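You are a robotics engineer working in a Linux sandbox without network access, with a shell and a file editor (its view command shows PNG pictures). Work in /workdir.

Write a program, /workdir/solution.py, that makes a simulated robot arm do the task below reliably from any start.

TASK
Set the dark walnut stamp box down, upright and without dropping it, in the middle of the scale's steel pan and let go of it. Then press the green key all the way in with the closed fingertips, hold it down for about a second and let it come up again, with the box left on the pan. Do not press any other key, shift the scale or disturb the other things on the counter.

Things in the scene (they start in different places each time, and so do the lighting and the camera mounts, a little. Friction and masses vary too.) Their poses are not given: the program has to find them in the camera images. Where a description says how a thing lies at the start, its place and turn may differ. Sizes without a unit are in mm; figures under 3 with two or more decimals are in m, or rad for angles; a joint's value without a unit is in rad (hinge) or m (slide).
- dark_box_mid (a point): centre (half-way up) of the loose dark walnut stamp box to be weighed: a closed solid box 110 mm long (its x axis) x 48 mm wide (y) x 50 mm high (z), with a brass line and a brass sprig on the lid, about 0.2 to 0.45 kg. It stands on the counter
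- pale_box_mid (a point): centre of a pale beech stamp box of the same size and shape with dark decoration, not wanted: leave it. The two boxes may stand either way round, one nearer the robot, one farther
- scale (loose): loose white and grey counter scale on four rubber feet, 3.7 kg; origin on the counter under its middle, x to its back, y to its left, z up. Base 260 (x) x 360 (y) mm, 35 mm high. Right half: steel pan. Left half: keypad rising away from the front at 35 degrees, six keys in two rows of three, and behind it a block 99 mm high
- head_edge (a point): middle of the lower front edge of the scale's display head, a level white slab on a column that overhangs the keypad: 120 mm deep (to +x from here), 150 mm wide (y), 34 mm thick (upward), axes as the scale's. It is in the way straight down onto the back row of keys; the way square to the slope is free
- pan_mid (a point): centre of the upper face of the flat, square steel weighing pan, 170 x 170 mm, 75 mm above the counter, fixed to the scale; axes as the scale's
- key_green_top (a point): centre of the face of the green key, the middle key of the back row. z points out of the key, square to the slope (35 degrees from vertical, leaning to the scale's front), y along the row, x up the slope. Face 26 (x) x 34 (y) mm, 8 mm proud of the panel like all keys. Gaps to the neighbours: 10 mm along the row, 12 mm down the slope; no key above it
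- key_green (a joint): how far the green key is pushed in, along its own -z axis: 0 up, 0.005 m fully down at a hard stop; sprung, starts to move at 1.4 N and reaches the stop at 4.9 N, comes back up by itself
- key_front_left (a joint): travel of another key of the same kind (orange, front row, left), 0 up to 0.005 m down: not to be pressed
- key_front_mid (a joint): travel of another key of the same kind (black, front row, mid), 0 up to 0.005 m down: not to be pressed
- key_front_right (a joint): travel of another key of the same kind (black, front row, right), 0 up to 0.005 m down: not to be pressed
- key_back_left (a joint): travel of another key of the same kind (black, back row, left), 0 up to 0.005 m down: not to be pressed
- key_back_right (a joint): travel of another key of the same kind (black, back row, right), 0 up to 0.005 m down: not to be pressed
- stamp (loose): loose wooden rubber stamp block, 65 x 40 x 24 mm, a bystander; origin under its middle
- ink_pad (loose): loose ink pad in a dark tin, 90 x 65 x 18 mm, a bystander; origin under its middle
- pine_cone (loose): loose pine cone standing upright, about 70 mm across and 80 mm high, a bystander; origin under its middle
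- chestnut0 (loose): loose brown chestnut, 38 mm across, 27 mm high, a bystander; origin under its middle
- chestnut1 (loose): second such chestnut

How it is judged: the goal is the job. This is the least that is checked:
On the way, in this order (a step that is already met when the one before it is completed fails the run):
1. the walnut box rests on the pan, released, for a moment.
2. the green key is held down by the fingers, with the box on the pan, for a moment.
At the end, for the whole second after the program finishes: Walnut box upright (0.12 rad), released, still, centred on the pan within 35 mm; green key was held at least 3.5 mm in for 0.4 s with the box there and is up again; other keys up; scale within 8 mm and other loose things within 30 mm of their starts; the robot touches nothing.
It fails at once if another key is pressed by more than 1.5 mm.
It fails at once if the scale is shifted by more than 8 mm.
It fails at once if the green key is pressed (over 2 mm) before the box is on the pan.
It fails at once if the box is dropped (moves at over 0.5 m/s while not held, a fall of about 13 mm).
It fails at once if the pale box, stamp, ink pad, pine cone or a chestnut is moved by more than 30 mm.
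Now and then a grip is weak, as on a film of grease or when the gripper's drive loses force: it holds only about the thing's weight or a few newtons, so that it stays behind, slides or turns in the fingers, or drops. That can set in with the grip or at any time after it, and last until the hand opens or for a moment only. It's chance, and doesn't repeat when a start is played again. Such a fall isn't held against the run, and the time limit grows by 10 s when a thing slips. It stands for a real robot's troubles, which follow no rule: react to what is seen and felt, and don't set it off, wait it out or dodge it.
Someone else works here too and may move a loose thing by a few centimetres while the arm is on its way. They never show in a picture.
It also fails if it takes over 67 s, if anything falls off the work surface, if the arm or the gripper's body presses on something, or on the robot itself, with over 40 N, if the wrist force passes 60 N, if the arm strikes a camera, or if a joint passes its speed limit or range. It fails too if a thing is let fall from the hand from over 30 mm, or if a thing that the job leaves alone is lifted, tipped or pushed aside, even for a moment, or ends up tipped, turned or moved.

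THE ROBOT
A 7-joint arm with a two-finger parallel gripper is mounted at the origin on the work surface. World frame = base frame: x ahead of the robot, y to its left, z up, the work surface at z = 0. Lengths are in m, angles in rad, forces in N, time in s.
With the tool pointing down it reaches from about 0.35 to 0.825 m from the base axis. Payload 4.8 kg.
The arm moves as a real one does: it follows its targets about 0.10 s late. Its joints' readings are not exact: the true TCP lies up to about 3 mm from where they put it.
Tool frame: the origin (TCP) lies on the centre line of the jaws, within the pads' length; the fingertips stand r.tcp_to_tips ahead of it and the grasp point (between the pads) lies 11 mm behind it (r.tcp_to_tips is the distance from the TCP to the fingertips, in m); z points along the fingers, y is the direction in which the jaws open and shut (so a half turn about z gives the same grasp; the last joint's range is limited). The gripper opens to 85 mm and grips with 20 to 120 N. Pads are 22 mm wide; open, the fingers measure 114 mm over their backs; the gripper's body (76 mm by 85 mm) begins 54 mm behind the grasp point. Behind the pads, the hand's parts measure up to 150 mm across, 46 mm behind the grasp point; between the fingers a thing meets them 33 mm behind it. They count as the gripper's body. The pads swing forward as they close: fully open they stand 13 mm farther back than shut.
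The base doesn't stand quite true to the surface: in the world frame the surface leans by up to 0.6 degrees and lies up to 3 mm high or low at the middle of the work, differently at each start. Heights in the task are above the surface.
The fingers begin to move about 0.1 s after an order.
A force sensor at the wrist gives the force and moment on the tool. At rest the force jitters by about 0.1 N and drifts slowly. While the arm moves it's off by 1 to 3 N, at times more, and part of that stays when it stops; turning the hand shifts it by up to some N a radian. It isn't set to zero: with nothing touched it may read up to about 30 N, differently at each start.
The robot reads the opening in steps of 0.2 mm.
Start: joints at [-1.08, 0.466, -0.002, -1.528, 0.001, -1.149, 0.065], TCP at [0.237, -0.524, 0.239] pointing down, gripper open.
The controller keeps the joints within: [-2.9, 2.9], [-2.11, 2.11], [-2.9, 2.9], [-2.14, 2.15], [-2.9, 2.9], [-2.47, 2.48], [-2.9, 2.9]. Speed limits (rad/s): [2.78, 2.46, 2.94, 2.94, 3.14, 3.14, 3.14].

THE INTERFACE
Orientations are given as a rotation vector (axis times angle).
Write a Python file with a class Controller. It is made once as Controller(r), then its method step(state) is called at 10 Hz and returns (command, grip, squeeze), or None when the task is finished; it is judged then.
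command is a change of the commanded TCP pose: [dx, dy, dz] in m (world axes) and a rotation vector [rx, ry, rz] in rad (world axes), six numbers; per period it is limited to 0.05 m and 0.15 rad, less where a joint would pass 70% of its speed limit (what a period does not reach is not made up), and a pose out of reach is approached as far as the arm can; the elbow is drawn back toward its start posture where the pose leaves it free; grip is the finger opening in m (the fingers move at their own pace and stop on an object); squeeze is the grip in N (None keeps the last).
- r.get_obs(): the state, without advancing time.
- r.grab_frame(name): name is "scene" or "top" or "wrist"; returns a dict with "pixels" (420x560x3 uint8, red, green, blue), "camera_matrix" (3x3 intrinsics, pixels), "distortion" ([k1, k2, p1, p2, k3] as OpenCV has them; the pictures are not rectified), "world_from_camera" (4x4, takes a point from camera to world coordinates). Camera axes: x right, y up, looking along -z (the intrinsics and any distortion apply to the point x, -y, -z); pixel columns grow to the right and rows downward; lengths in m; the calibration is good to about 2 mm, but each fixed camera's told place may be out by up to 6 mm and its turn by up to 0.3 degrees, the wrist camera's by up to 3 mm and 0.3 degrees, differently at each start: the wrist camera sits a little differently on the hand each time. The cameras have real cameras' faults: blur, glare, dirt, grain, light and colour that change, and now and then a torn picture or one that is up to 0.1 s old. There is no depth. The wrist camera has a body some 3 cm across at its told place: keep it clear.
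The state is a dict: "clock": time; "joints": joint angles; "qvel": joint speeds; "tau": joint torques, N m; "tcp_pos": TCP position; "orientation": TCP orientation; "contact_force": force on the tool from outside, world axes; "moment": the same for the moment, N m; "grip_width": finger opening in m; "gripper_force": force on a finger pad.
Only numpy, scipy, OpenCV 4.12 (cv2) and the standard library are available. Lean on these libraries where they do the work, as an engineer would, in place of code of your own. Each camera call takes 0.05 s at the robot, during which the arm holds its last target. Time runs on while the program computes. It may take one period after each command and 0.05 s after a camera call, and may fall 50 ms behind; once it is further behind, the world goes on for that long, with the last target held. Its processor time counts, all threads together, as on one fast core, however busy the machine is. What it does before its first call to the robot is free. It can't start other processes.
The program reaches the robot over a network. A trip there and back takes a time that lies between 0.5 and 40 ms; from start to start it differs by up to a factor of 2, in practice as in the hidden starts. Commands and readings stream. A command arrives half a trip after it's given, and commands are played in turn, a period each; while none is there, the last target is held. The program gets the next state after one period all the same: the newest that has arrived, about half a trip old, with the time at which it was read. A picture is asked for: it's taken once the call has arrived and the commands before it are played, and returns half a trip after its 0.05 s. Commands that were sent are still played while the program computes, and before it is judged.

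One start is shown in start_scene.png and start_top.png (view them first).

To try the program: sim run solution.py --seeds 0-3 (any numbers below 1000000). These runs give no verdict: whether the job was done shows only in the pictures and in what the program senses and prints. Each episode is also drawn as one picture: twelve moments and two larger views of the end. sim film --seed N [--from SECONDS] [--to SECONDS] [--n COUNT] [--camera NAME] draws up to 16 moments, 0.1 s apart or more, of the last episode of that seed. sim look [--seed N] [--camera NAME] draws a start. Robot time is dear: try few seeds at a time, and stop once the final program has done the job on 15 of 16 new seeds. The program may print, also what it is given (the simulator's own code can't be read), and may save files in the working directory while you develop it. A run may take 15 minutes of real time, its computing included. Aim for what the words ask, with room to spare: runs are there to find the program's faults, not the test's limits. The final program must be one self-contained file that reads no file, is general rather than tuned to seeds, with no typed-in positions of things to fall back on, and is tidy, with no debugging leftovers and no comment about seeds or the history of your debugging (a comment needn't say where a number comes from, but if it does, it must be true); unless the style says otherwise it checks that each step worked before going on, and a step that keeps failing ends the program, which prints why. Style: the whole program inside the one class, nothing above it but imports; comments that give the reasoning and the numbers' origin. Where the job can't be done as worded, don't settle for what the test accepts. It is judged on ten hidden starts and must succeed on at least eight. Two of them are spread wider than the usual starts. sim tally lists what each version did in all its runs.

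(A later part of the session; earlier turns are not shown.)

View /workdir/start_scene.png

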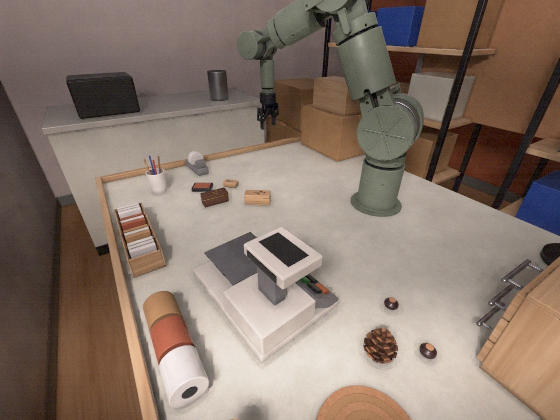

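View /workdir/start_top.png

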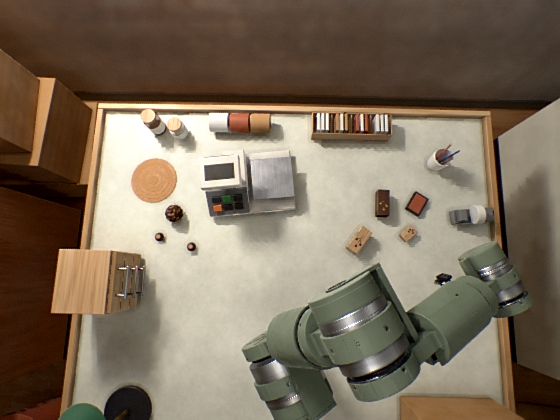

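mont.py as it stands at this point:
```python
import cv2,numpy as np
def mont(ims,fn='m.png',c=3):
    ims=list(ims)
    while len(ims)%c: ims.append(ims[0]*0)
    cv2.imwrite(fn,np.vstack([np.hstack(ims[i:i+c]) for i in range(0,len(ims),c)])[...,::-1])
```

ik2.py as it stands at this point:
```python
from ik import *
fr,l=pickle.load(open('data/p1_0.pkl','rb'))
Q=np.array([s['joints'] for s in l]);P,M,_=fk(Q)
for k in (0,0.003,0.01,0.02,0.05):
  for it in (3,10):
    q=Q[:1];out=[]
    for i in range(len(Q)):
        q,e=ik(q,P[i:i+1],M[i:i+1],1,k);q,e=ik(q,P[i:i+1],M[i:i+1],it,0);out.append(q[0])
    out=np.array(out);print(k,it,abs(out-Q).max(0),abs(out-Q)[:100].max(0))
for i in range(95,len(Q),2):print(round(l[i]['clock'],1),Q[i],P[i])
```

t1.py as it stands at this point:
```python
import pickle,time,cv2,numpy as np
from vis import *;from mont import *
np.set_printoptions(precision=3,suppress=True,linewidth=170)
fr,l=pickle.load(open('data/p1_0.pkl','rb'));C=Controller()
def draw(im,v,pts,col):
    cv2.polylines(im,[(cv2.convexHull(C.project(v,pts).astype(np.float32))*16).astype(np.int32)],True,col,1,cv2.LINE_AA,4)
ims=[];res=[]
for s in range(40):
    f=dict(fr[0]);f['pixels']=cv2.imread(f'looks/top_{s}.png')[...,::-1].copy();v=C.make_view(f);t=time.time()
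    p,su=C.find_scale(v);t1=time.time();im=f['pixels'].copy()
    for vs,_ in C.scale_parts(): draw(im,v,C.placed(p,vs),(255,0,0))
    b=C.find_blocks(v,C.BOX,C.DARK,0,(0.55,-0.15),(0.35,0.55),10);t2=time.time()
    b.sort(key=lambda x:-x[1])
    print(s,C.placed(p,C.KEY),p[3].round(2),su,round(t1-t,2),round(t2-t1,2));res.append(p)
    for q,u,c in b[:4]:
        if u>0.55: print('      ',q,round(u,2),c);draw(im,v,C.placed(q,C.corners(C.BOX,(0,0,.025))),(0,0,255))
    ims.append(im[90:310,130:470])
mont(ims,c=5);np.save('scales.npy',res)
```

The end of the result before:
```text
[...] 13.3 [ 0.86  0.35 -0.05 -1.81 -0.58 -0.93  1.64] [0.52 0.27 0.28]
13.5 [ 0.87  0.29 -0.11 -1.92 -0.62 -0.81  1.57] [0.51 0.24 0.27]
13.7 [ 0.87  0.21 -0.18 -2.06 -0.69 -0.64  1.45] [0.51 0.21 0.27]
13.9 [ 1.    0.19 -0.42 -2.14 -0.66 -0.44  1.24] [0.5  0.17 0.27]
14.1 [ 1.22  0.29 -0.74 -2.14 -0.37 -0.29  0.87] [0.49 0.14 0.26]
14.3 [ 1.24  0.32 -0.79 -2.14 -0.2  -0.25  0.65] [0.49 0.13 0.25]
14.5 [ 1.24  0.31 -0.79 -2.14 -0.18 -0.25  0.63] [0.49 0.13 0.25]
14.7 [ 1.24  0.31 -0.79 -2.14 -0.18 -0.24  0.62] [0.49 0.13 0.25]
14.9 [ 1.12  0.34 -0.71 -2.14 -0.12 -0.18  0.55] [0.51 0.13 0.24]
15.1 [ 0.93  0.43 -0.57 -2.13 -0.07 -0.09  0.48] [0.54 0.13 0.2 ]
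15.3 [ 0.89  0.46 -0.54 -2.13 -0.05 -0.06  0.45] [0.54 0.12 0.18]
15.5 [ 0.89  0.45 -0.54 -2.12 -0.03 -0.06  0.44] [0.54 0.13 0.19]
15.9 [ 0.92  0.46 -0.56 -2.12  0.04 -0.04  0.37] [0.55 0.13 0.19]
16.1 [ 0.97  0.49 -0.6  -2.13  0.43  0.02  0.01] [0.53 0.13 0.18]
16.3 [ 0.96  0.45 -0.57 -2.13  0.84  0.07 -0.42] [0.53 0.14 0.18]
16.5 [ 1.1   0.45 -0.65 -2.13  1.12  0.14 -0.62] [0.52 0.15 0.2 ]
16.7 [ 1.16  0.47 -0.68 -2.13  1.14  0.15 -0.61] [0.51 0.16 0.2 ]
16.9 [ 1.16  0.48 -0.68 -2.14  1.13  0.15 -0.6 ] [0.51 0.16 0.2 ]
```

```bash
cd /workdir; cat > solution.py <<'E'
import itertools
from types import SimpleNamespace

import cv2
import numpy as np
from scipy.optimize import least_squares
from scipy.spatial.transform import Rotation


class Controller:
    """Puts the walnut box on the scale's pan, then presses the green key.

    Things are found by fitting the outlines of their known shapes to edges in the pictures,
    which holds up under changing light. The fixed cameras only say where to look; whatever
    the hand acts on is measured with the wrist camera just before. A thing's pose is
    (x, y, z, yaw) of the point under its middle. The job is a generator that yields one
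    command per period; a step that cannot be done raises RuntimeError with the reason.
    """

    PERIOD = 0.1

    # From the task text.
    BOX = np.array([0.110, 0.048, 0.050])
    STAMP = np.array([0.065, 0.040, 0.024])
    BASE = np.array([0.260, 0.360, 0.035])
    PAN_WIDTH = 0.170
    HEAD_SIZE = np.array([0.120, 0.150, 0.034])
    KEY_SIZE = np.array([0.026, 0.034, 0.008])
    KEY_TRAVEL = 0.005
    SLOPE = np.radians(35)
    OPEN = 0.085
    PAD_WIDTH = 0.022
    FINGER = (0.114 - 0.085) / 2

    # In the scale's frame; triangulated from wrist pictures and tied to the task's heights.
    KEY = np.array([-0.072, 0.095, 0.083])
    PAN = np.array([0.0, -0.095, 0.075])
    HEAD = np.array([0.001, 0.095, 0.204])
    DISPLAY = np.array([0.001, 0.095, 0.221])
    DISPLAY_SIZE = np.array([0.060, 0.111, 0.0])
    PANEL = np.array([-0.017, 0.0, -0.008])         # in the green key's frame
    PANEL_SIZE = np.array([0.1115, 0.168, 0.0])

    # The arm: joint axes and the link after each joint, fitted to its joint and TCP readings.
    AXES = np.array([[0, 0, 1], [0, 1, 0], [0, 0, 1], [0, -1, 0], [0, 0, 1], [0, -1, 0], [0, 0, 1.0]])
    LINKS = np.array([[0, 0.1096, 0.3471], [0, 0, 0.4634], [0, -0.0833, 0], [0, 0, 0.4012],
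                      [0, -0.0638, 0], [0, 0, 0.3576], [0, 0, 0]])
    LIMITS = np.array([2.9, 2.11, 2.9, 2.14, 2.9, 2.47, 2.9])

    # TCP below the lid: the tips stay about 25 mm up, above the ink pad, and the box hangs
    # with its centre of mass below the pads, where a weak grip turns it least.
    GRASP_DEPTH = 0.020
    SQUEEZE = 70.0
    # Well over the key's 4.9 N plus the sensor's error, and far too little to slide 3.7 kg.
    PRESS_FORCE = 9.0

    DARK, WARM, GREEN = range(3)                    # what sets a part off from its surround

    def __init__(self, r):
        cv2.setNumThreads(1)
        self.r = r
        self.state = None
        self.position = self.rotation = None        # the commanded TCP pose
        self.opening = self.OPEN
        self.camera_shift = 0.0
        self.scale = None
        self.plan = self.job()

    def step(self, state):
        self.state = state
        try:
            return next(self.plan), self.opening, self.SQUEEZE
        except StopIteration:
            return None
        except RuntimeError as reason:
            print(f"Stopped at {state['clock']:.1f} s: {reason}")
            return None

    # ---------------------------------------------------------------- the job

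    def job(self):
        self.position, self.rotation = self.tcp()
        self.calibrate_wrist_camera()
        self.scale = yield from self.spot_scale()
        yield from self.survey_scale()
        box = None
        for _ in range(5):
            box = yield from self.search_box(box)
            if not self.is_centred(box):
                box, placed = yield from self.transfer(box)
                if not placed:
                    continue
            view = yield from self.survey_scale()
            seen = self.find_walnut(view, self.placed(self.scale, self.PAN), 0.10, [self.pan_height()])
            if seen is not None and self.is_centred(seen):
                break
        else:
            raise RuntimeError("the walnut box could not be put in the middle of the pan")
        yield from self.press_key()
        print("Done: the box is on the pan and the green key was pressed and let up.")

    def pan_height(self):
        return self.scale[2] + self.PAN[2]

    def is_centred(self, box):
        offset = box.pose[:3] - self.placed(self.scale, self.PAN)
        return box.upright and np.hypot(*offset[:2]) < 0.018 and abs(offset[2]) < 0.015

    # ---------------------------------------------------------------- finding the scale

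    def spot_scale(self):
        """Rough pose from a fixed camera; the second one stands in when glare blinds the first."""
        for name in ("top", "scene") * 3:
            pose = self.find_scale(self.look(name), (0.6, 0.0), (0.35, 0.6))
            if pose is not None:
                return pose
            yield from self.wait(0.2)
        raise RuntimeError("the scale is not seen by either fixed camera")

    def survey_scale(self):
        """Measures the scale from above its front, where keypad, display and pan are in view."""
        self.opening = self.OPEN
        for side in (-0.05, -0.09, -0.01):
            spot = self.placed(self.scale, self.KEY + [-0.06, side, 0.255])
            yield from self.travel(spot, self.pointing_down(self.scale[3], tilt=0.35))
            view = self.look("wrist")
            pose = self.fit_scale(view, self.scale, (14, 6, 3, 2))
            if pose is None:
                pose = self.find_scale(view, self.placed(self.scale, self.DISPLAY), 0.15)
            if pose is not None:
                self.scale = pose
                return view
        raise RuntimeError("the wrist camera cannot make out the scale")

    # ---------------------------------------------------------------- finding the box

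    def search_box(self, last):
        """Visits likely places until the wrist camera recognises the walnut box."""
        self.opening = self.OPEN
        for spot in self.likely_places(last):
            yaw = self.outward(spot[3], spot)
            above = 0.20 if last is None else 0.26
            yield from self.travel(np.r_[spot[:2], max(above, spot[2] + 0.17)], self.pointing_down(yaw))
            for _ in range(2):
                box = self.find_walnut(self.look("wrist"), spot, 0.2, [self.scale[2], self.pan_height()])
                if box is not None:
                    return box
        raise RuntimeError("the walnut box is nowhere to be seen")

    def likely_places(self, last):
        if last is not None:
            yield last.pose
        view = self.look("top")
        blocks = self.find_blocks(view, self.BOX, self.DARK, self.scale[2], (0.5, -0.1), (0.35, 0.6), 8)
        # Walnut is brown like the ink pad and the beech, but has about half their red.
        blocks = [b for b in blocks if b.colour[0] > 1.15 * b.colour[2] and b.support > 0.4
                  and 0.3 < np.hypot(*b.pose[:2]) < 0.85]
        for block in sorted(blocks, key=lambda b: b.colour[0] - 0.6 * b.support)[:2]:
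            yield block.pose
        # Hidden from above: sweep the middle of the arm's reach, outward from the pan.
        pan = self.placed(self.scale, self.PAN)
        for turn in (-0.45, -0.9, 0.0, -1.3):
            bearing = np.arctan2(pan[1], pan[0]) + turn
            yield np.array([0.58 * np.cos(bearing), 0.58 * np.sin(bearing), 0.12, bearing])

    # ---------------------------------------------------------------- moving the box

    def transfer(self, box):
        """One try at taking the box to the pan: (the box as last known, whether it got there)."""
        if not box.upright:
            raise RuntimeError("the walnut box does not stand lid up")
        box, gripped = yield from self.grasp(box)
        if not gripped:
            return box, False
        start, level = self.position.copy(), box.pose[2]
        held = self.rotation.inv().apply(box.pose[:3] + [0, 0, self.BOX[2] / 2] - start)
        held = np.r_[held[0], 0.0, held[2], 0.0]
        held = self.box_in_hand(held, default=held)
        below = start[2] - level
        pan = self.placed(self.scale, self.PAN)
        rotation = self.pointing_down(self.outward(self.scale[3], pan))
        goal = pan - rotation.apply([held[0], 0, 0])
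        # 25 mm over the pan clears its rim and keeps a fall short.
        height = self.pan_height() + below + 0.025
        if self.passes_head(start, goal):
            height += self.HEAD[2] + self.HEAD_SIZE[2] / 2 - self.PAN[2]
        legs = [(start + [0, 0, 0.012], self.rotation, level),
                (np.r_[start[:2], height], self.rotation, level),
                (np.r_[goal[:2], height], rotation, self.pan_height())]
        for position, turn, floor in legs:
            yield from self.move(position, turn, speed=0.22, stop=self.hand_is_empty)
            yield from self.wait(0.2)
            if self.hand_is_empty():
                print("The box slipped out of the fingers.")
                box.pose = np.r_[self.position[:2], level, box.pose[3]]
                yield from self.rise(0.03)
                return box, False
            now = self.box_in_hand(held, default=held)
            if np.abs(now - held).max() > 0.08 or np.abs(now - held)[:3].max() > 0.005:
                print("The box has shifted in the fingers.")
                break
        yield from self.set_down(now, floor)
        box.pose = np.r_[self.position[:2], floor, self.rotation.as_euler("ZYX")[0]]
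        return box, floor != level or level > self.scale[2] + 0.04

    def grasp(self, box):
        """Closes in on the box, looking again at each height in case it has been moved."""
        others = self.find_neighbours(box.view, box, [])
        above = 0.085
        for _ in range(6):
            centre, offset, opening, rotation, room = self.plan_grasp(box, others)
            self.opening = opening if above < 0.05 else self.OPEN
            yield from self.move(centre + offset + [0, 0, self.GRASP_DEPTH + above], rotation)
            yield from self.settle(0.0015)
            view = self.look("wrist")
            seen = self.find_walnut(view, box.pose, 0.09, [box.pose[2]])
            if seen is None:
                yield from self.rise(0.03)
                return box, False
            moved = np.hypot(*(seen.pose - box.pose)[:2])
            box, others = seen, self.find_neighbours(view, seen, others)
            if above < 0.05 and moved < 0.005:
                break
            above = 0.025 if moved < 0.02 else 0.085
        centre, offset, self.opening, rotation, room = self.plan_grasp(box, others)
        if room < 0:
            raise RuntimeError("there is no room for a finger beside the walnut box")
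        yield from self.move(centre + offset + [0, 0, self.GRASP_DEPTH + 0.012], rotation, speed=0.08)
        yield from self.settle(0.001 if room < 0.012 else 0.003)
        blocked = yield from self.move(centre + offset, rotation, speed=0.06, force=8.0)
        if not blocked:
            yield from self.move(centre, rotation)
            self.opening = 0.0
            yield from self.wait_for_fingers()
            if abs(self.state["grip_width"] - self.BOX[1]) < 0.005:
                return box, True
            self.opening = opening
            yield from self.wait_for_fingers()
        print("The fingers missed the box.")
        yield from self.rise(0.06)
        return box, False

    def plan_grasp(self, box, others):
        """Picks the place along the box, and each finger's gap, that keep clear of the neighbours.

        Returns the TCP at the grip, its sideways offset on the way down, the opening, the tool's
        rotation and the room left over on the tighter side.
        """
        rotation = self.pointing_down(self.outward(box.pose[3], box.pose))
        lid = box.pose[:3] + [0, 0, self.BOX[2]]
        solids = [(block.pose, block.size) for block in others]
        if box.pose[2] < self.scale[2] + 0.04:
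            solids.append((self.scale, self.BASE))
        rims = [self.placed(pose, self.rim(size)) for pose, size in solids]
        points = rotation.inv().apply(np.vstack(rims + [lid + 1.0]) - lid)

        def room_at(along):
            beside = points[np.abs(points[:, 0] - along) < self.PAD_WIDTH / 2 + 0.005, 1]
            free = [np.min(side * beside[side * beside > 0], initial=1.0) for side in (1, -1)]
            return np.array(free) - self.BOX[1] / 2 - self.FINGER

        # Off-centre grips twist the box, so they must buy room: 1 mm for every 5 mm.
        along = max(np.linspace(-0.04, 0.04, 21), key=lambda a: min(room_at(a).min(), 0.010) - 0.2 * abs(a))
        room = room_at(along)
        gaps = np.clip(room / 2, 0.002, 0.010)
        centre = lid + rotation.apply([along, 0, self.GRASP_DEPTH])
        offset = rotation.apply([0, (gaps[0] - gaps[1]) / 2, 0])
        return centre, offset, self.BOX[1] + gaps.sum(), rotation, room.min()

    def hand_is_empty(self):
        return self.state["grip_width"] < self.BOX[1] - 0.008

    def set_down(self, held, floor):
        """Levels the box, lowers it until the floor carries it, lets go and backs off."""
        middle = self.position + self.rotation.apply(held[:3])
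        rotation = self.rotation * Rotation.from_euler("y", -held[3] if abs(held[3]) > 0.04 else 0.0)
        rest = np.r_[middle[:2], floor + self.BOX[2] / 2] - rotation.apply(held[:3])
        if middle[2] - self.BOX[2] / 2 > floor + 0.012:
            yield from self.move(rest + [0, 0, 0.010], rotation, speed=0.12, force=8.0, stop=self.hand_is_empty)
        yield from self.wait(0.2)
        # 6 N is more than the heaviest box weighs. A weak grip slides instead of building it
        # up, and then the box is down all the same once the hand is 8 mm past the floor.
        yield from self.feel(np.array([0, 0, -1.0]), self.position[2] - rest[2] + 0.008, 6.0, 0.012)
        self.opening = self.BOX[1] + 0.012
        yield from self.wait_for_fingers()
        yield from self.rise(0.05)

    # ---------------------------------------------------------------- pressing the key

    def press_key(self):
        for tool, tips in self.plan_press()[:3]:
            def pose_at(out, up=0.0):
                """TCP pose with the fingertips `out` from the key's face and `up` higher."""
                point = tips + self.key_axes().apply([0, 0, out]) + [0, 0, up]
                rotation = Rotation.from_euler("z", self.scale[3]) * tool
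                return self.placed(self.scale, point) - rotation.apply([0, 0, self.r.tcp_to_tips]), rotation

            # 50 mm out the whole hand is in front of the head, so it can come straight down.
            self.opening = 0.0
            yield from self.move(*pose_at(0.05, 0.14), spin=0.8)
            yield from self.move(*pose_at(0.06, 0.01), speed=0.15)
            if not (yield from self.settle(0.003)):
                yield from self.rise(0.13)
                continue
            for _ in range(4):
                pose = self.fit_scale(self.look("wrist"), self.scale, (14, 6, 3, 2))
                if pose is not None:
                    self.scale = pose
                    break
            else:
                yield from self.rise(0.13)
                yield from self.survey_scale()
                continue
            yield from self.move(*pose_at(0.010), speed=0.08, force=8.0)
            pressed = False
            if (yield from self.settle(0.0015)):
                pressed = yield from self.push_and_hold(pose_at(0.0)[0])
            yield from self.move(*pose_at(0.05), speed=0.08, force=np.inf)
            yield from self.wait(0.3)
            if pressed:
                return
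            yield from self.rise(0.14)
        raise RuntimeError("the green key could not be pressed to its stop")

    def push_and_hold(self, face):
        """Pushes along the key's axis to its hard stop and stays there for a second."""
        inward = -(Rotation.from_euler("z", self.scale[3]) * self.key_axes()).apply([0, 0, 1.0])
        yield from self.wait(0.2)
        unloaded = self.state["contact_force"].copy()
        for speed in (0.010, 0.004, 0.004):
            left = (face - self.position) @ inward + self.KEY_TRAVEL + 0.010
            yield from self.feel(inward, left, self.PRESS_FORCE - 2.0 * (speed > 0.005), speed, unloaded)
            yield from self.wait(0.2)
            load = (unloaded - self.state["contact_force"]) @ inward
            if load > self.PRESS_FORCE - 1.5:
                break
        depth = (self.state["tcp_pos"] - face) @ inward
        # Stopped well short of the face: something else is in the way.
        if load < self.PRESS_FORCE - 2.0 or depth < -0.002:
            print(f"The press ended {depth * 1000:.1f} mm in at {load:.1f} N.")
            return False
        yield from self.wait(0.8)
        return True

    def plan_press(self):
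        """Tool rotations and fingertip places in the scale's frame, best first.

        Square to the slope is best, but with the scale near the base that folds the elbow past
        its limit. So the hand may lean by up to 30 degrees and turn about its own axis, as long
        as it clears the head; the stroke itself always runs along the key's axis.
        """
        normal = self.key_axes().apply([0, 0, 1.0])
        grid = np.radians(list(itertools.product(np.arange(20, 36, 2.5), range(-30, 31, 10), range(-180, 180, 30))))
        tools = Rotation.from_euler("YXZ", np.c_[-grid[:, 0], np.pi - grid[:, 1], grid[:, 2]]).as_matrix()
        lean = np.arccos(np.clip(-tools[:, :, 2] @ normal, -1, 1))

        # A leaning tip (22 x 14 mm) touches with its lowest edge: bring that toward the middle.
        tip = self.corners((self.PAD_WIDTH, 0.014, 0)) @ tools.transpose(0, 2, 1)
        heights = tip @ normal
        weights = np.exp((heights.min(1, keepdims=True) - heights) / 0.001)
        lowest = (tip * weights[..., None]).sum(1) / weights.sum(1, keepdims=True)
        tips = self.KEY - 0.7 * lowest - 0.3 * np.outer(lowest @ normal, normal)

        points, radii = self.hand_shape()
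        pressed = points @ tools.transpose(0, 2, 1) + (tips - self.KEY_TRAVEL * normal)[:, None]
        outside = np.maximum(np.abs(pressed - self.HEAD) - self.HEAD_SIZE / 2, 0)
        clearance = (np.linalg.norm(outside, axis=2) - radii).min(1)
        keep = (clearance > 0.012) & (lean < np.radians(30.5))
        tools, tips, lean, spin = tools[keep], tips[keep], lean[keep], grid[keep, 2]

        turned = Rotation.from_euler("z", self.scale[3]).as_matrix() @ tools
        targets = self.placed(self.scale, tips + 0.03 * normal) - self.r.tcp_to_tips * turned[:, :, 2]
        cost = np.full(len(tools), np.inf)
        # The controller swings the elbow out (third joint) only as far as its limit forces it to.
        for swing in (0.0, -0.3, -0.6, -0.9):
            joints, solved = self.inverse_kinematics(targets, turned, swing, spin)
            solved &= (np.abs(joints) < self.LIMITS - [0.3, 0.3, 0.3, 0.02, 0.3, 0.3, 0.3]).all(1)
            straight_wrist = np.maximum(0.25 + joints[:, 5], 0)
            trial = lean + 0.4 * abs(swing) + 1.5 * straight_wrist + 0.05 * np.abs(spin)
            cost = np.where(solved, np.minimum(cost, trial), cost)
        order = [i for i in np.argsort(cost) if np.isfinite(cost[i])]
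        return [(Rotation.from_matrix(tools[i]), tips[i]) for i in order[:20]]

    def hand_shape(self):
        """Spheres around the shut hand, in tool axes from the fingertips: body, links, camera."""
        body = [(0.042 * np.cos(a), 0.046 * np.sin(a), -back)
                for a in np.arange(16) * np.pi / 8 for back in np.arange(0.073, 0.18, 0.01)]
        links = [(x, side * y, -back) for x in (-0.014, 0.014) for side in (-1, 1)
                 for y, back in ((0.035, 0.045), (0.052, 0.062), (0.068, 0.080), (0.068, 0.095), (0.055, 0.110))]
        points = np.array(body + links + [self.camera_in_tool - [0, 0, self.r.tcp_to_tips]])
        return points, np.r_[np.zeros(len(points) - 1), 0.020]

    def inverse_kinematics(self, positions, rotations, swing, spin):
        """Damped Newton steps for many TCP poses at once, the third joint held at `swing`."""
        joints = np.tile([0.0, 0.6, swing, -1.9, 0.0, -0.6, 0.0], (len(positions), 1))
        joints[:, 0] = np.arctan2(positions[:, 1], positions[:, 0]) - swing
        joints[:, 6] = joints[:, 0] - self.scale[3] + spin
        free = [0, 1, 3, 4, 5, 6]
        for _ in range(20):
            frame, point = np.tile(np.eye(3), (len(joints), 1, 1)), np.zeros((len(joints), 3))
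            pivots, axes = [], []
            for angle, axis, link in zip(joints.T, self.AXES, self.LINKS):
                pivots.append(point)
                axes.append(frame @ axis)
                frame = frame @ Rotation.from_rotvec(np.outer(angle, axis)).as_matrix()
                point = point + frame @ link
            turn = Rotation.from_matrix(rotations @ (frame * [-1, -1, 1]).transpose(0, 2, 1)).as_rotvec()
            error = np.c_[positions - point, turn]
            columns = np.stack([np.c_[np.cross(axes[i], point - pivots[i]), axes[i]] for i in free], 1)
            change = np.linalg.solve(columns @ columns.transpose(0, 2, 1) + 1e-4 * np.eye(6), columns @ error[..., None])
            joints[:, free] += np.clip(change[..., 0], -0.3, 0.3)
        return joints, np.linalg.norm(error, axis=1) < 0.001

    # ---------------------------------------------------------------- motion

    def tcp(self):
        return np.array(self.state["tcp_pos"]), Rotation.from_rotvec(self.state["orientation"])

    @staticmethod
    def pointing_down(yaw, tilt=0.0):
        """Tool x, the camera's side, along `yaw`; `tilt` swings the fingers that way too."""
        return Rotation.from_euler("ZYX", [yaw, -tilt, np.pi])

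    @staticmethod
    def outward(yaw, place):
        """Of a grasp's two half turns, the one that keeps the last joint near its middle."""
        bearing = np.arctan2(place[1], place[0])
        return bearing + (yaw - bearing + np.pi / 2) % np.pi - np.pi / 2

    def passes_head(self, start, end):
        """Whether the hand (about 90 mm around the TCP) would cross the head on this line."""
        line = np.linspace(start, end, 20) - self.placed(self.scale, self.HEAD)
        line = Rotation.from_euler("z", -self.scale[3]).apply(line)
        outside = np.maximum(np.abs(line[:, :2]) - self.HEAD_SIZE[:2] / 2, 0)
        return np.linalg.norm(outside, axis=1).min() < 0.09

    def wait(self, seconds):
        for _ in range(round(seconds / self.PERIOD)):
            yield np.zeros(6)

    def wait_for_fingers(self):
        yield from self.wait(0.3)
        for _ in range(15):
            before = self.state["grip_width"]
            yield from self.wait(0.1)
            if abs(self.state["grip_width"] - before) < 0.0003:
                break

    def command(self, position, rotation):
        change = np.r_[position - self.position, (rotation * self.rotation.inv()).as_rotvec()]
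        self.position, self.rotation = position, rotation
        return change

    def move(self, position, rotation, speed=0.4, spin=1.1, force=18.0, stop=None):
        """Straight minimum-jerk move. Returns True if a push or `stop` ended it early."""
        start, initial = self.position, self.rotation
        shift, turn = position - start, (rotation * initial.inv()).as_rotvec()
        distance, angle = np.linalg.norm(shift), np.linalg.norm(turn)
        # Such a move peaks at 1.875 times its mean speed and at 5.8 d/T^2 acceleration; the
        # latter is held to 0.8 m/s^2 because the arm rings after anything brisker.
        duration = max(1.875 * distance / speed, 1.875 * angle / spin, np.sqrt(5.8 * distance / 0.8), 0.2)
        unloaded = self.state["contact_force"].copy()
        for t in np.linspace(0, 1, int(np.ceil(duration / self.PERIOD)) + 1)[1:]:
            if np.linalg.norm(self.state["contact_force"] - unloaded) > force:
                yield self.command(*self.tcp())
                return True
            if stop is not None and stop():
                return True
            share = t ** 3 * (10 - 15 * t + 6 * t * t)
            yield self.command(start + share * shift, Rotation.from_rotvec(share * turn) * initial)
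        return False

    def rise(self, height):
        yield from self.move(self.position + [0, 0, height], self.rotation, speed=0.2, force=np.inf)

    def travel(self, position, rotation):
        """Moves to a viewpoint, first climbing clear of the head if the way leads past it."""
        safe = self.scale[2] + self.HEAD[2] + 0.04 if self.passes_head(self.position, position) else 0.15
        if self.position[2] < safe - 0.02:
            yield from self.rise(safe - self.position[2])
        if (yield from self.move(position, rotation)):
            raise RuntimeError("the hand ran into something on its way")
        yield from self.settle(0.006)

    def settle(self, tolerance):
        """Waits for the arm to rest at its target, making up what the speed limits cut off."""
        position, rotation = self.position, self.rotation
        yield from self.wait(0.2)
        for _ in range(3):
            for _ in range(7):
                before = self.tcp()[0]
                yield from self.wait(0.1)
                now, turned = self.tcp()
                still = np.linalg.norm(now - before) < 0.001
                if (still and np.linalg.norm(now - position) < tolerance
                        and (turned * rotation.inv()).magnitude() < 0.02):
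                    return True
            self.position, self.rotation = now, turned
            yield from self.move(position, rotation, speed=0.1, spin=0.5)
        return False

    def feel(self, direction, distance, force, speed, unloaded=None):
        """Creeps along `direction` until it is resisted with `force` or has gone `distance`."""
        unloaded = self.state["contact_force"].copy() if unloaded is None else unloaded
        for _ in range(int(distance / (speed * self.PERIOD))):
            if (unloaded - self.state["contact_force"]) @ direction > force:
                return
            yield self.command(self.position + direction * speed * self.PERIOD, self.rotation)

    # ---------------------------------------------------------------- shapes

    @staticmethod
    def corners(size, centre=(0, 0, 0)):
        signs = np.array(list(itertools.product((-0.5, 0.5), repeat=3)))
        return np.unique(signs * size + centre, axis=0)

    @staticmethod
    def rim(size):
        """Points all round a block's footprint."""
        ring = np.array([[1, 1, 0], [1, -1, 0], [-1, -1, 0], [-1, 1, 0]]) * size / 2
        return np.linspace(ring, np.roll(ring, 1, 0), 100).reshape(-1, 3)

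    @staticmethod
    def placed(pose, points):
        c, s = np.cos(pose[3]), np.sin(pose[3])
        return points @ np.array([[c, s, 0], [-s, c, 0], [0, 0, 1]]) + pose[:3]

    def key_axes(self):
        return Rotation.from_euler("y", -self.SLOPE)

    def scale_parts(self):
        """Green key, orange key, grey panel, black display. The pan's edges drown in shadows."""
        def on_keypad(size, centre):
            return self.KEY + self.key_axes().apply(self.corners(size, centre))
        # The orange key is one row down (26 + 12 mm) and one place left (34 + 10 mm).
        return [(on_keypad(self.KEY_SIZE, (0, 0, -0.004)), self.GREEN),
                (on_keypad(self.KEY_SIZE, (-0.038, 0.044, -0.004)), self.WARM),
                (on_keypad(self.PANEL_SIZE, self.PANEL), self.DARK),
                (self.corners(self.DISPLAY_SIZE, self.DISPLAY), self.DARK)]

    # ---------------------------------------------------------------- recognising things

    def find_scale(self, view, centre, span):
        """Tries the dark rectangles at the display's height as the display, either way round."""
        spots = self.rectangles(view, self.darkness(view), self.DISPLAY_SIZE, self.DISPLAY[2], centre, span, 14)
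        reach = self.pixels_for(view, np.r_[centre[:2], self.KEY[2]], 0.015)
        for half_turn, spot in itertools.product((0, np.pi), spots):
            turned = np.array([0, 0, 0, spot[3] + half_turn])
            start = np.r_[spot[:2] - self.placed(turned, self.DISPLAY)[:2], turned[2:]]
            pose = self.fit_scale(view, start, (reach, max(3, reach // 2), 2))
            if pose is not None:
                return pose
        return None

    def fit_scale(self, view, start, reaches):
        parts = self.scale_parts()
        pose, support = self.fit(view, parts, start, [0.02, 0.02, view.height_slack, 0.2], reaches)
        return pose if support[:2].sum() > 0.75 and support[2:].sum() > 0.55 and support[0] > 0.2 else None

    def find_blocks(self, view, size, cue, level, centre, span, count):
        """Blocks of this size standing at `level`, each with its support and its top's colour."""
        image = view.cues[cue]
        if cue == self.DARK:
            # Dark counts only where it is also brown, which rules out shadows, keys and the arm.
            brown = np.clip(view.cues[self.WARM] / (0.1 - view.cues[self.DARK]) / 0.2, 0, 1)
            image = np.maximum(self.darkness(view), 0) * cv2.blur(brown, (3, 3))
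        parts = [(self.corners(size, (0, 0, size[2] / 2)), cue)]
        blocks = []
        for spot in self.rectangles(view, image, size, level + 0.8 * size[2], centre, span, count):
            spot[2] = level
            reach = self.pixels_for(view, spot[:3], 0.008)
            pose, support = self.fit(view, parts, spot, [0.02, 0.02, view.height_slack, 0.3],
                                     (reach, max(2, reach // 2), 2))
            # The top face as a picture at 1 mm a pixel, without its outer tenth.
            x, y = (np.arange(-0.45 * side, 0.45 * side, 0.001) for side in size[:2])
            pixels = self.project(view, self.placed(pose, self.plane(x, y, size[2])))
            top, seen = self.sample(view.rgb, pixels), self.visible(view, pixels)
            if seen.mean() > 0.3 and abs(pose[2] - level) < 0.015:
                blocks.append(SimpleNamespace(pose=pose, size=size, support=support[0], view=view,
                                              top=top, seen=seen, colour=np.median(top[seen], 0)))
        return blocks

    def find_walnut(self, view, centre, span, levels):
        """The box that is dark brown all over; it is upright if the brass sprig shows on top."""
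        blocks = [block for level in levels
                  for block in self.find_blocks(view, self.BOX, self.DARK, level, centre, span, 2)]
        for box in sorted(blocks, key=lambda b: -b.support):
            red, green, blue = box.colour
            if box.support > 0.6 and red > 1.1 * blue and green < 0.45:
                # The sprig's berries are about 10 mm across; the brass line is too thin to survive.
                yellow = box.top[..., 1] - box.top[..., 2]
                brass = ((yellow > green - blue + 0.08) & box.seen).astype(np.uint8)
                box.upright = cv2.erode(brass, np.ones((5, 5), np.uint8), borderValue=0).sum() > 10
                return box
        return None

    def find_neighbours(self, view, box, known):
        """The pale box and the stamp, tall enough to meet a finger; keeps those now out of view."""
        found = []
        for size in (self.BOX, self.STAMP):
            for block in self.find_blocks(view, size, self.WARM, self.scale[2], box.pose, 0.16, 3):
                apart = all(np.hypot(*(block.pose - other.pose)[:2]) > 0.04 for other in found + [box])
                if block.support > 0.6 and apart:
                    found.append(block)
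        return found + [old for old in known
                        if all(np.hypot(*(old.pose - new.pose)[:2]) > 0.04 for new in found + [box])]

    def box_in_hand(self, expected, default):
        """(x, y, z, pitch) of the held box's middle in the tool frame."""
        view = self.look("wrist")
        position, rotation = view.tool

        def place(held, points):
            return position + rotation.apply(Rotation.from_euler("y", held[3]).apply(points) + held[:3])

        parts, slack = [(self.corners(self.BOX), self.DARK)], [0.01, 0.002, 0.01, 0.2]
        best, most = default, 0.5
        for slide, pitch in ((0, 0), (0.015, 0), (0.005, 0.3), (0.005, -0.3), (0.005, 0.6), (0.005, -0.6)):
            held, support = self.fit(view, parts, expected + [0, 0, slide, pitch], slack, (16, 8, 3, 2), place)
            if support[0] > most + 0.05:
                best, most = held, support[0]
            if most > 0.8:
                break
        return best

    def calibrate_wrist_camera(self):
        """The open pads lie evenly about the TCP, so they show the camera's sideways error."""
        view = self.look("wrist")
        position, rotation = view.tool
        self.camera_in_tool = rotation.inv().apply(view.eye - position)
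        sideways = np.linspace(-0.008, 0.008, 65)
        edges = []
        for side in (-1, 1):
            across = side * (self.state["grip_width"] / 2 + sideways)
            points = np.array([[[-self.PAD_WIDTH / 2, y, z] for y in across] for z in np.linspace(-0.025, -0.012, 8)])
            pixels = self.project(view, points @ rotation.as_matrix().T + position)
            darkening = np.gradient(self.sample(view.cues[self.DARK], pixels), axis=1)
            edges.append(np.median(across[darkening.argmax(1)]))
        # More than its mount and aim allow (3 mm and 0.3 degrees) would be a misreading.
        if abs(np.mean(edges)) < 0.0045:
            self.camera_shift = -np.mean(edges)

    # ---------------------------------------------------------------- pictures

    def look(self, name):
        """A picture, balanced so that the counter is white, with its camera and what is hidden."""
        frame = self.r.grab_frame(name)
        rgb = cv2.GaussianBlur(frame["pixels"].astype(np.float32), (0, 0), 0.8)
        white = np.percentile(rgb[40:300:4, 100:460:4].reshape(-1, 3), 75, axis=0)
        rgb /= np.maximum(white, 1).astype(np.float32)
        red, green, blue = cv2.split(rgb)
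        camera = np.array(frame["world_from_camera"])
        # Only the wrist camera is near enough to tell a thing's height from its size.
        view = SimpleNamespace(rgb=rgb, cues=[-(red + green + blue) / 3, red - blue, green - red],
                               matrix=frame["camera_matrix"], distortion=frame["distortion"],
                               eye=camera[:3, 3], axes=camera[:3, :3] * [1, -1, -1],
                               hidden=np.zeros(red.shape, np.uint8),
                               height_slack=0.005 if name == "wrist" else 0.001)
        if name == "wrist":
            state = self.r.get_obs()
            position, rotation = np.array(state["tcp_pos"]), Rotation.from_rotvec(state["orientation"])
            view.tool = position, rotation
            view.eye = view.eye + rotation.apply([0, self.camera_shift, 0])
            half = state["grip_width"] / 2
            tip = self.r.tcp_to_tips - 0.013 * (state["grip_width"] / self.OPEN) ** 2
            hand = [self.corners((0.08, 0.09, 0.01), (0, 0, -0.07))]
            for side in (-1, 1):
                pad = self.corners((0.028, 0.021, 0.04), (0, side * (half + 0.007), tip - 0.018))
                link = self.corners((0.042, 0.075, 0.005), (0, side * 0.042, -0.065))
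                hand += [pad, np.vstack([pad[pad[:, 2] < tip - 0.02], link])]
            for part in hand:
                hull = cv2.convexHull(self.project(view, position + rotation.apply(part)).astype(np.int32))
                cv2.fillConvexPoly(view.hidden, hull, 1)
        return view

    def darkness(self, view):
        return -np.log(0.1 - view.cues[self.DARK])

    @staticmethod
    def plane(xs, ys, z):
        return np.stack(np.meshgrid(xs, ys, [z], indexing="ij"), -1)[:, :, 0]

    @staticmethod
    def project(view, points):
        """Pixels of world points. Distortion is frozen outside the picture, where it folds back."""
        local = (points - view.eye) @ view.axes
        xy = np.clip(local[..., :2] / np.maximum(local[..., 2:], 0.005), -20, 20)
        r2 = np.minimum((xy ** 2).sum(-1, keepdims=True), 1.2)
        k1, k2, _, _, k3 = view.distortion
        xy = xy * (1 + r2 * (k1 + r2 * (k2 + r2 * k3)))
        return xy * np.diag(view.matrix)[:2] + view.matrix[:2, 2]

    @staticmethod
    def pixels_for(view, point, length):
        return max(3, round(length * view.matrix[0, 0] / np.linalg.norm(view.eye - point)))

    @staticmethod
    def sample(image, pixels):
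        return cv2.remap(image, pixels.astype(np.float32), None, cv2.INTER_LINEAR, borderMode=cv2.BORDER_REPLICATE)

    @staticmethod
    def visible(view, pixels):
        size = np.array(view.hidden.shape[::-1])
        index = np.clip(pixels, 0, size - 1).astype(int)
        inside = ((pixels > 4) & (pixels < size - 5)).all(-1)
        return inside & (view.hidden[index[..., 1], index[..., 0]] == 0)

    def rectangles(self, view, image, size, height, centre, span, count):
        """Rough poses of the level rectangles at `height` that stand out most from their rims."""
        cell = 0.004
        xs, ys = (np.arange(c - s, c + s, cell) for c, s in zip(centre[:2], np.broadcast_to(span, 2)))
        grid = self.plane(xs, ys, height)
        pixels = self.project(view, grid)
        seen = self.visible(view, pixels)
        if not seen.any():
            return []
        plan = self.sample(image, pixels)
        plan[~seen] = np.median(plan[seen])
        u, v = np.mgrid[-20:21, -20:21] * cell
        yaws = np.arange(-12, 12) * np.pi / 24
        scores = []
        for c, s in zip(np.cos(yaws), np.sin(yaws)):
            out = np.maximum(abs(c * u + s * v) - size[0] / 2, abs(c * v - s * u) - size[1] / 2)
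            inner, rim = (out < 0) * (1.0 + (out > -0.012)), (out > 0.002) & (out < 0.014)
            scores.append(cv2.filter2D(plan, -1, (inner / inner.sum() - rim / rim.sum()).astype(np.float32)))
        score, turn = np.max(scores, 0), np.argmax(scores, 0)
        peaks = np.argwhere((score == cv2.dilate(score, np.ones((15, 15)))) & (score > 0.04) & seen)
        peaks = sorted(map(tuple, peaks), key=lambda peak: -score[peak])[:count]
        return [np.r_[grid[peak][:2], 0, yaws[turn[peak]]] for peak in peaks]

    def outline(self, view, vertices, world):
        """Points along a convex part's silhouette, and their outward normals in the picture."""
        pixels = self.project(view, world)
        ring = cv2.convexHull(pixels.astype(np.float32), returnPoints=False).ravel()
        points, normals = [np.zeros((0, 3))], [np.zeros((0, 2))]
        for a, b in zip(ring, np.roll(ring, -1)):
            run = pixels[b] - pixels[a]
            length = np.hypot(*run)
            if length >= 4:
                share = np.linspace(0.12, 0.88, int(np.clip(length / 3, 3, 16)))[:, None]
                points.append(vertices[a] + share * (vertices[b] - vertices[a]))
                normals.append(np.tile([run[1] / length, -run[0] / length], (len(share), 1)))
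        return np.vstack(points), np.vstack(normals)

    def edges(self, view, parts, place, pose, reach):
        """For each visible outline point, where within `reach` pixels its part's cue falls off."""
        steps = np.arange(-reach - 2, reach + 2.1, 0.5)
        offsets = steps[3:-3]
        found = []
        for index, (vertices, cue) in enumerate(parts):
            points, normals = self.outline(view, vertices, place(pose, vertices))
            pixels = self.project(view, place(pose, points))
            seen = self.visible(view, pixels)
            if not seen.any():
                continue
            points, normals, pixels = points[seen], normals[seen], pixels[seen]
            across = pixels[:, None] + normals[:, None] * steps[:, None]
            along = normals[:, None, ::-1] * [1, -1]
            profile = sum(self.sample(view.cues[cue], across + k * along) for k in (-1.5, 0, 1.5)) / 3
            fall = profile[:, :-6] - profile[:, 6:]
            best = (fall * (1 - 0.3 * (offsets / reach) ** 2)).argmax(1)
            contrast = fall[np.arange(len(best)), best]
            # The centroid of the peak's top gives the edge to a fraction of a pixel.
            peak = (np.abs(offsets - offsets[best, None]) <= 1.5) * np.maximum(fall - 0.7 * contrast[:, None], 1e-9)
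            shift = (peak * offsets).sum(1) / peak.sum(1)
            found.append((points, normals, pixels + normals * shift[:, None], shift, contrast,
                          np.full(len(best), index)))
        return [np.concatenate(column) for column in zip(*found)]

    def fit(self, view, parts, start, slack, reaches, place=None):
        """Pulls the parts' outlines onto the picture's edges, looking less far each round.

        `slack` is how far each pose value may stray from `start` for the price of one pixel.
        Returns the pose and, for each part, the share of its outline that lies on an edge.
        """
        place = place or self.placed
        start = pose = np.array(start, float)
        for reach in reaches:
            found = self.edges(view, parts, place, pose, reach)
            if not found:
                break
            points, normals, targets, _, contrast, _ = found
            weight = np.clip(contrast / 0.08, 0, 1)

            def misfit(trial):
                error = ((self.project(view, place(trial, points)) - targets) * normals).sum(1)
                return np.r_[error * weight, (trial - start) / slack]

            pose = least_squares(misfit, pose, loss="cauchy", f_scale=reach / 4, x_scale=slack, max_nfev=8).x
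        found = self.edges(view, parts, place, pose, 4)
        if not found:
            return pose, np.zeros(len(parts))
        *_, shift, contrast, owner = found
        good = (np.abs(shift) < 1.5) & (contrast > 0.03)
        return pose, np.array([good[owner == i].sum() / max((owner == i).sum(), 10) for i in range(len(parts))])
E
cat > devtail.py <<'E'


import pickle, os, time
class Rec:
    def __init__(s,r): s.r=r; s.tcp_to_tips=r.tcp_to_tips; s.frames=[]
    def get_obs(s): return s.r.get_obs()
    def grab_frame(s,n):
        f=s.r.grab_frame(n); g=dict(f); g['name']=n; g['st']=s.r.get_obs(); g['fits']=[]; s.frames.append(g); return f
Base=Controller
class Controller(Base):
    def __init__(s,r):
        np.set_printoptions(precision=4,suppress=True,linewidth=170)
        super().__init__(Rec(r)); s.log=[]
    def say(s,*a): print('%.1f'%s.state['clock'],*a)
    def step(s,st):
        try: out=super().step(st)
        except Exception:
            import traceback; print(traceback.format_exc()); out=None
        s.log.append((st,s.position,s.rotation.as_rotvec(),s.opening))
        if out is None:
            fn='/workdir/data/r_%d.pkl'%(time.time()*1000%1e9); pickle.dump((s.r.frames,s.log),open(fn,'wb')); print(fn)
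        return out
    def fit(s,view,parts,start,slack,reaches,place=None):
        p,u=super().fit(view,parts,start,slack,reaches,place)
        if u.max()>.5: s.r.frames[-1]['fits'].append(([s.project(view,(place or s.placed)(p,v)) for v,_ in parts],u,parts[0][1]))
        s.r.frames[-1]['hidden']=view.hidden; s.u=u
        return p,u
    def fit_scale(s,*a):
        p=super().fit_scale(*a)
        if p is not None or len(a[2])==4: s.say('scale',p,s.u.round(2))
        return p
    def find_walnut(s,*a):
        b=super().find_walnut(*a); s.say('walnut',*( (b.pose,round(b.support,2),b.colour.round(2),b.upright) if b else (None,))); return b
    def box_in_hand(s,*a,**k):
        h=super().box_in_hand(*a,**k); s.say('held',h,s.u.round(2),s.state['grip_width'],round(s.state['gripper_force'],1)); return h
    def plan_grasp(s,*a):
        g=super().plan_grasp(*a); s.g=g; return g
    def grasp(s,*a,**k):
        o=yield from super().grasp(*a,**k); g=s.g; s.say('grasp',o[1],g[0],'open %.4f room %.4f shift %.4f'%(g[2],g[4],s.camera_shift)); return o
    def plan_press(s):
        t=time.process_time(); o=super().plan_press(); s.say('press plan',len(o),o[0][0].as_euler('YXZ',True).round(0) if o else None,round(time.process_time()-t,2)); return o
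    def settle(s,t):
        t0=s.state['clock']; o=yield from super().settle(t)
        if s.state['clock']-t0>1.0 or not o: s.say('settle',t,o,round(s.state['clock']-t0,1))
        return o
    def push_and_hold(s,face):
        f=s.state['contact_force'].copy(); o=yield from super().push_and_hold(face)
        s.say('pushed',o,(Rotation.from_euler('z',s.scale[3])*s.key_axes()).inv().apply([s.state['tcp_pos']-face,s.state['contact_force']-f]).round(4).tolist(),s.state['joints'].round(2)); return o
E
cat > go.sh <<'E'
cd /workdir; cat solution.py devtail.py $2 > dev.py; sim run dev.py --seeds $1
E
cat > show.py <<'E'
import sys,pickle,cv2,numpy as np
from mont import *
fr,l=pickle.load(open(sys.argv[1],'rb'));ims=[]
idx=eval(sys.argv[2]) if len(sys.argv)>2 else range(len(fr))
for i in idx:
    f=fr[i];im=f['pixels'].copy()
    if 'hidden' in f: cv2.drawContours(im,cv2.findContours(f['hidden'],cv2.RETR_LIST,cv2.CHAIN_APPROX_SIMPLE)[0],-1,(255,0,255),1)
    for ps,u,c in f['fits']:
        for p in ps: cv2.polylines(im,[(cv2.convexHull(p.astype(np.float32))*16).astype(np.int32)],True,[(0,255,255),(0,0,255),(255,0,0)][c],1,cv2.LINE_AA,4)
    cv2.putText(im,'%d %.1f'%(i,f['st']['clock']),(5,20),0,.6,(255,0,0),2);ims.append(im)
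mont(ims,c=4 if len(ims)>9 else 3)
E
cat > t3.py <<'E'
import pickle,time,cv2,numpy as np
from solution import *
np.set_printoptions(precision=3,suppress=True,linewidth=170)
fr,l=pickle.load(open('data/p1_0.pkl','rb'))
class Rb:
    tcp_to_tips=.008
    def grab_frame(s,n): return s.f
    def get_obs(s): return s.f['st']
r=Rb();C=Controller(r);C.camera_in_tool=np.array([.073,-.0065,-.134])
for s in range(40):
    r.f=dict(fr[0]);r.f['pixels']=cv2.imread(f'looks/top_{s}.png')[...,::-1].copy();t=time.time()
    p=C.find_scale(C.look('top'),(.6,0),(.35,.6));t1=time.time()
    C.scale=p if p is not None else np.array([.6,.1,0,0])
    g=C.likely_places(None);b=[next(g),next(g)];t2=time.time()
    o=C.plan_press();t3=time.time()
    print(s,p,b[0][[0,1,3]],b[1][:3],len(o),o[0][0].as_euler('YXZ',True).round(0) if o else None,np.round([t1-t,t2-t1,t3-t2],2))
E
OMP_NUM_THREADS=1 python3 t3.py
```

```text
0 [ 0.649  0.032  0.    -0.38 ] [ 0.563 -0.257  0.101] [ 0.461 -0.489  0.   ] 20 [150.   0. 150.] [0.1  0.15 0.06]
1 [ 0.681  0.064 -0.    -0.137] [ 0.636 -0.278 -0.128] [ 0.613  0.23  -0.   ] 20 [ 145.   10. -150.] [0.08 0.14 0.06]
2 [ 0.672  0.065  0.    -0.145] [ 0.566 -0.2   -0.205] [ 0.191 -0.58  -0.   ] 20 [148.  10. 150.] [0.09 0.16 0.06]
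3 [ 0.645  0.107 -0.     0.092] [ 0.687  0.23  -1.547] [ 0.547 -0.29  -0.   ] 20 [145. -10. 180.] [0.09 0.16 0.06]
4 [ 0.568  0.063 -0.    -0.305] [0.639 0.177 1.26 ] [ 0.526 -0.277 -0.   ] 20 [148.  10. 150.] [0.09 0.15 0.06]
5 [ 0.58   0.081 -0.     0.015] [ 0.461 -0.329 -0.177] [ 0.479  0.203 -0.   ] 20 [145.   0. 180.] [0.09 0.15 0.06]
6 [ 0.506  0.164 -0.     0.308] [ 0.4   -0.34  -0.063] [ 0.245 -0.647 -0.   ] 20 [155.   0. -30.] [0.09 0.15 0.06]
7 [0.632 0.191 0.    0.04 ] [ 0.509 -0.394  0.347] [ 0.154 -0.555  0.   ] 20 [145.  10. 180.] [0.09 0.15 0.06]
8 [ 0.605  0.207 -0.     0.068] [ 0.54  -0.397 -0.231] [ 0.228 -0.666 -0.   ] 20 [148.  10. 150.] [0.1  0.15 0.06]
9 [ 0.537  0.166 -0.     0.517] [ 0.405 -0.25   0.578] [ 0.604 -0.484 -0.   ] 20 [152. -10. 150.] [0.09 0.15 0.06]
10 [ 0.581  0.05  -0.    -0.27 ] [ 0.685 -0.206  0.303] [ 0.607  0.457 -0.   ] 20 [145.  20. 150.] [0.09 0.15 0.06]
11 None [ 0.612 -0.515  0.746] [ 0.458 -0.516 -0.   ] 20 [145.   0. 180.] [0.44 0.15 0.06]
12 [ 0.515  0.207 -0.     0.207] [ 0.625 -0.299 -0.493] [ 0.612 -0.503 -0.   ] 20 [145.   0. 180.] [0.09 0.16 0.06]
13 [ 0.67   0.179 -0.     0.098] [ 0.673 -0.284 -0.643] [ 0.599 -0.521 -0.   ] 20 [ 148.   10. -150.] [0.09 0.15 0.06]
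14 [ 0.696  0.02  -0.     0.147] [ 0.518 -0.248  0.156] [ 0.591 -0.483 -0.   ] 20 [145. -10. 180.] [0.09 0.16 0.06]
15 [ 0.543  0.132 -0.    -0.251] [ 0.421 -0.373  0.037] [ 0.555  0.426 -0.   ] 20 [145.  10. 180.] [0.09 0.15 0.06]
16 [ 0.662  0.071 -0.     0.114] [ 0.465 -0.261  0.416] [ 0.548 -0.514 -0.   ] 20 [145. -10. 180.] [0.1  0.16 0.06]
17 [ 0.653 -0.063 -0.     0.001] [ 0.442 -0.344  0.179] [ 0.585 -0.43  -0.   ] 20 [148. -10. 150.] [0.09 0.16 0.06]
18 [ 0.505  0.021 -0.    -0.434] [ 0.378 -0.264 -0.155] [ 0.627 -0.488 -0.   ] 20 [ 147.   20. -150.] [0.09 0.16 0.06]
19 [ 0.677  0.141 -0.    -0.223] [ 0.491 -0.3   -0.126] [ 0.474  0.499 -0.   ] 20 [145.   0. 180.] [0.09 0.16 0.06]
20 [ 0.536  0.167 -0.    -0.109] [ 0.488 -0.388  0.423] [ 0.534  0.507 -0.   ] 20 [145.  20. 150.] [0.09 0.16 0.06]
21 [0.545 0.216 0.    0.087] [ 0.455 -0.312 -0.671] [0.46  0.277 0.   ] 20 [ 147.   20. -150.] [0.09 0.15 0.06]
22 [0.657 0.095 0.    0.453] [ 0.462 -0.41   0.444] [0.572 0.411 0.   ] 20 [145.   0. 180.] [0.09 0.15 0.06]
23 [ 0.701  0.158 -0.    -0.238] [ 0.601 -0.276 -0.447] [ 0.226 -0.617 -0.   ] 20 [145.   0. 180.] [0.09 0.16 0.06]
24 [ 0.671  0.006 -0.    -0.214] [0.75  0.109 1.35 ] [ 0.51  -0.233 -0.   ] 20 [145.  10. 180.] [0.09 0.14 0.06]
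25 [ 0.687 -0.014 -0.    -0.322] [ 0.668 -0.311  0.273] [ 0.507  0.428 -0.   ] 20 [150.   0. 150.] [0.09 0.15 0.06]
26 [ 0.511  0.114 -0.     0.097] [ 0.427 -0.361 -0.65 ] [ 0.585  0.428 -0.   ] 20 [152.   0. -30.] [0.09 0.16 0.06]
27 [ 0.606  0.115 -0.     0.206] [ 0.551 -0.278 -0.605] [ 0.613  0.394 -0.   ] 20 [148. -10. 150.] [0.09 0.16 0.06]
28 [ 0.525  0.155 -0.     0.146] [ 0.523  0.391 -1.418] [ 0.613 -0.292 -0.   ] 20 [145.   0. 180.] [0.09 0.15 0.06]
29 [ 0.585  0.105 -0.     0.164] [ 0.52  -0.254  0.244] [ 0.477  0.168 -0.   ] 20 [145.   0. 180.] [0.09 0.16 0.06]
30 [ 0.496  0.19  -0.     0.153] [ 0.459 -0.247 -0.347] [ 0.574 -0.525 -0.   ] 20 [150.   0. 150.] [0.08 0.15 0.06]
31 [ 0.691  0.034 -0.    -0.002] [ 0.493 -0.2   -0.053] [ 0.537 -0.488 -0.   ] 20 [145. -10. 180.] [0.09 0.15 0.05]
32 [ 0.547  0.129 -0.    -0.149] [ 0.515 -0.204  0.485] [ 0.635 -0.295 -0.   ] 20 [145.  20. 150.] [0.08 0.15 0.06]
33 [ 0.559  0.199 -0.     0.1  ] [ 0.603 -0.288  0.23 ] [ 0.239 -0.38  -0.   ] 20 [145.   0. 180.] [0.08 0.15 0.06]
34 [ 0.678  0.093 -0.    -0.138] [0.751 0.217 1.455] [ 0.516 -0.4   -0.   ] 20 [145.  10. 180.] [0.09 0.15 0.06]
35 [ 0.611 -0.013 -0.     0.164] [ 0.489 -0.438  0.434] [ 0.499  0.087 -0.   ] 20 [ 147.    0. -150.] [0.09 0.16 0.06]
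36 [ 0.528  0.106 -0.     0.195] [ 0.559 -0.393 -0.   ] [ 0.408  0.21  -0.   ] 20 [155.   0. -30.] [0.09 0.16 0.06]
37 [ 0.68  -0.025 -0.    -0.207] [ 0.556 -0.305 -0.477] [ 0.763  0.071 -0.   ] 20 [145.  10. 180.] [0.11 0.16 0.06]
38 [ 0.635  0.131 -0.     0.011] [ 0.542  0.207 -0.909] [ 0.563 -0.358 -0.   ] 20 [145.   0. 180.] [0.09 0.15 0.06]
39 [ 0.662  0.032 -0.    -0.074] [ 0.444 -0.376 -0.228] [ 0.514  0.411 -0.   ] 20 [ 145.  -20. -180.] [0.09 0.15 0.06]
```

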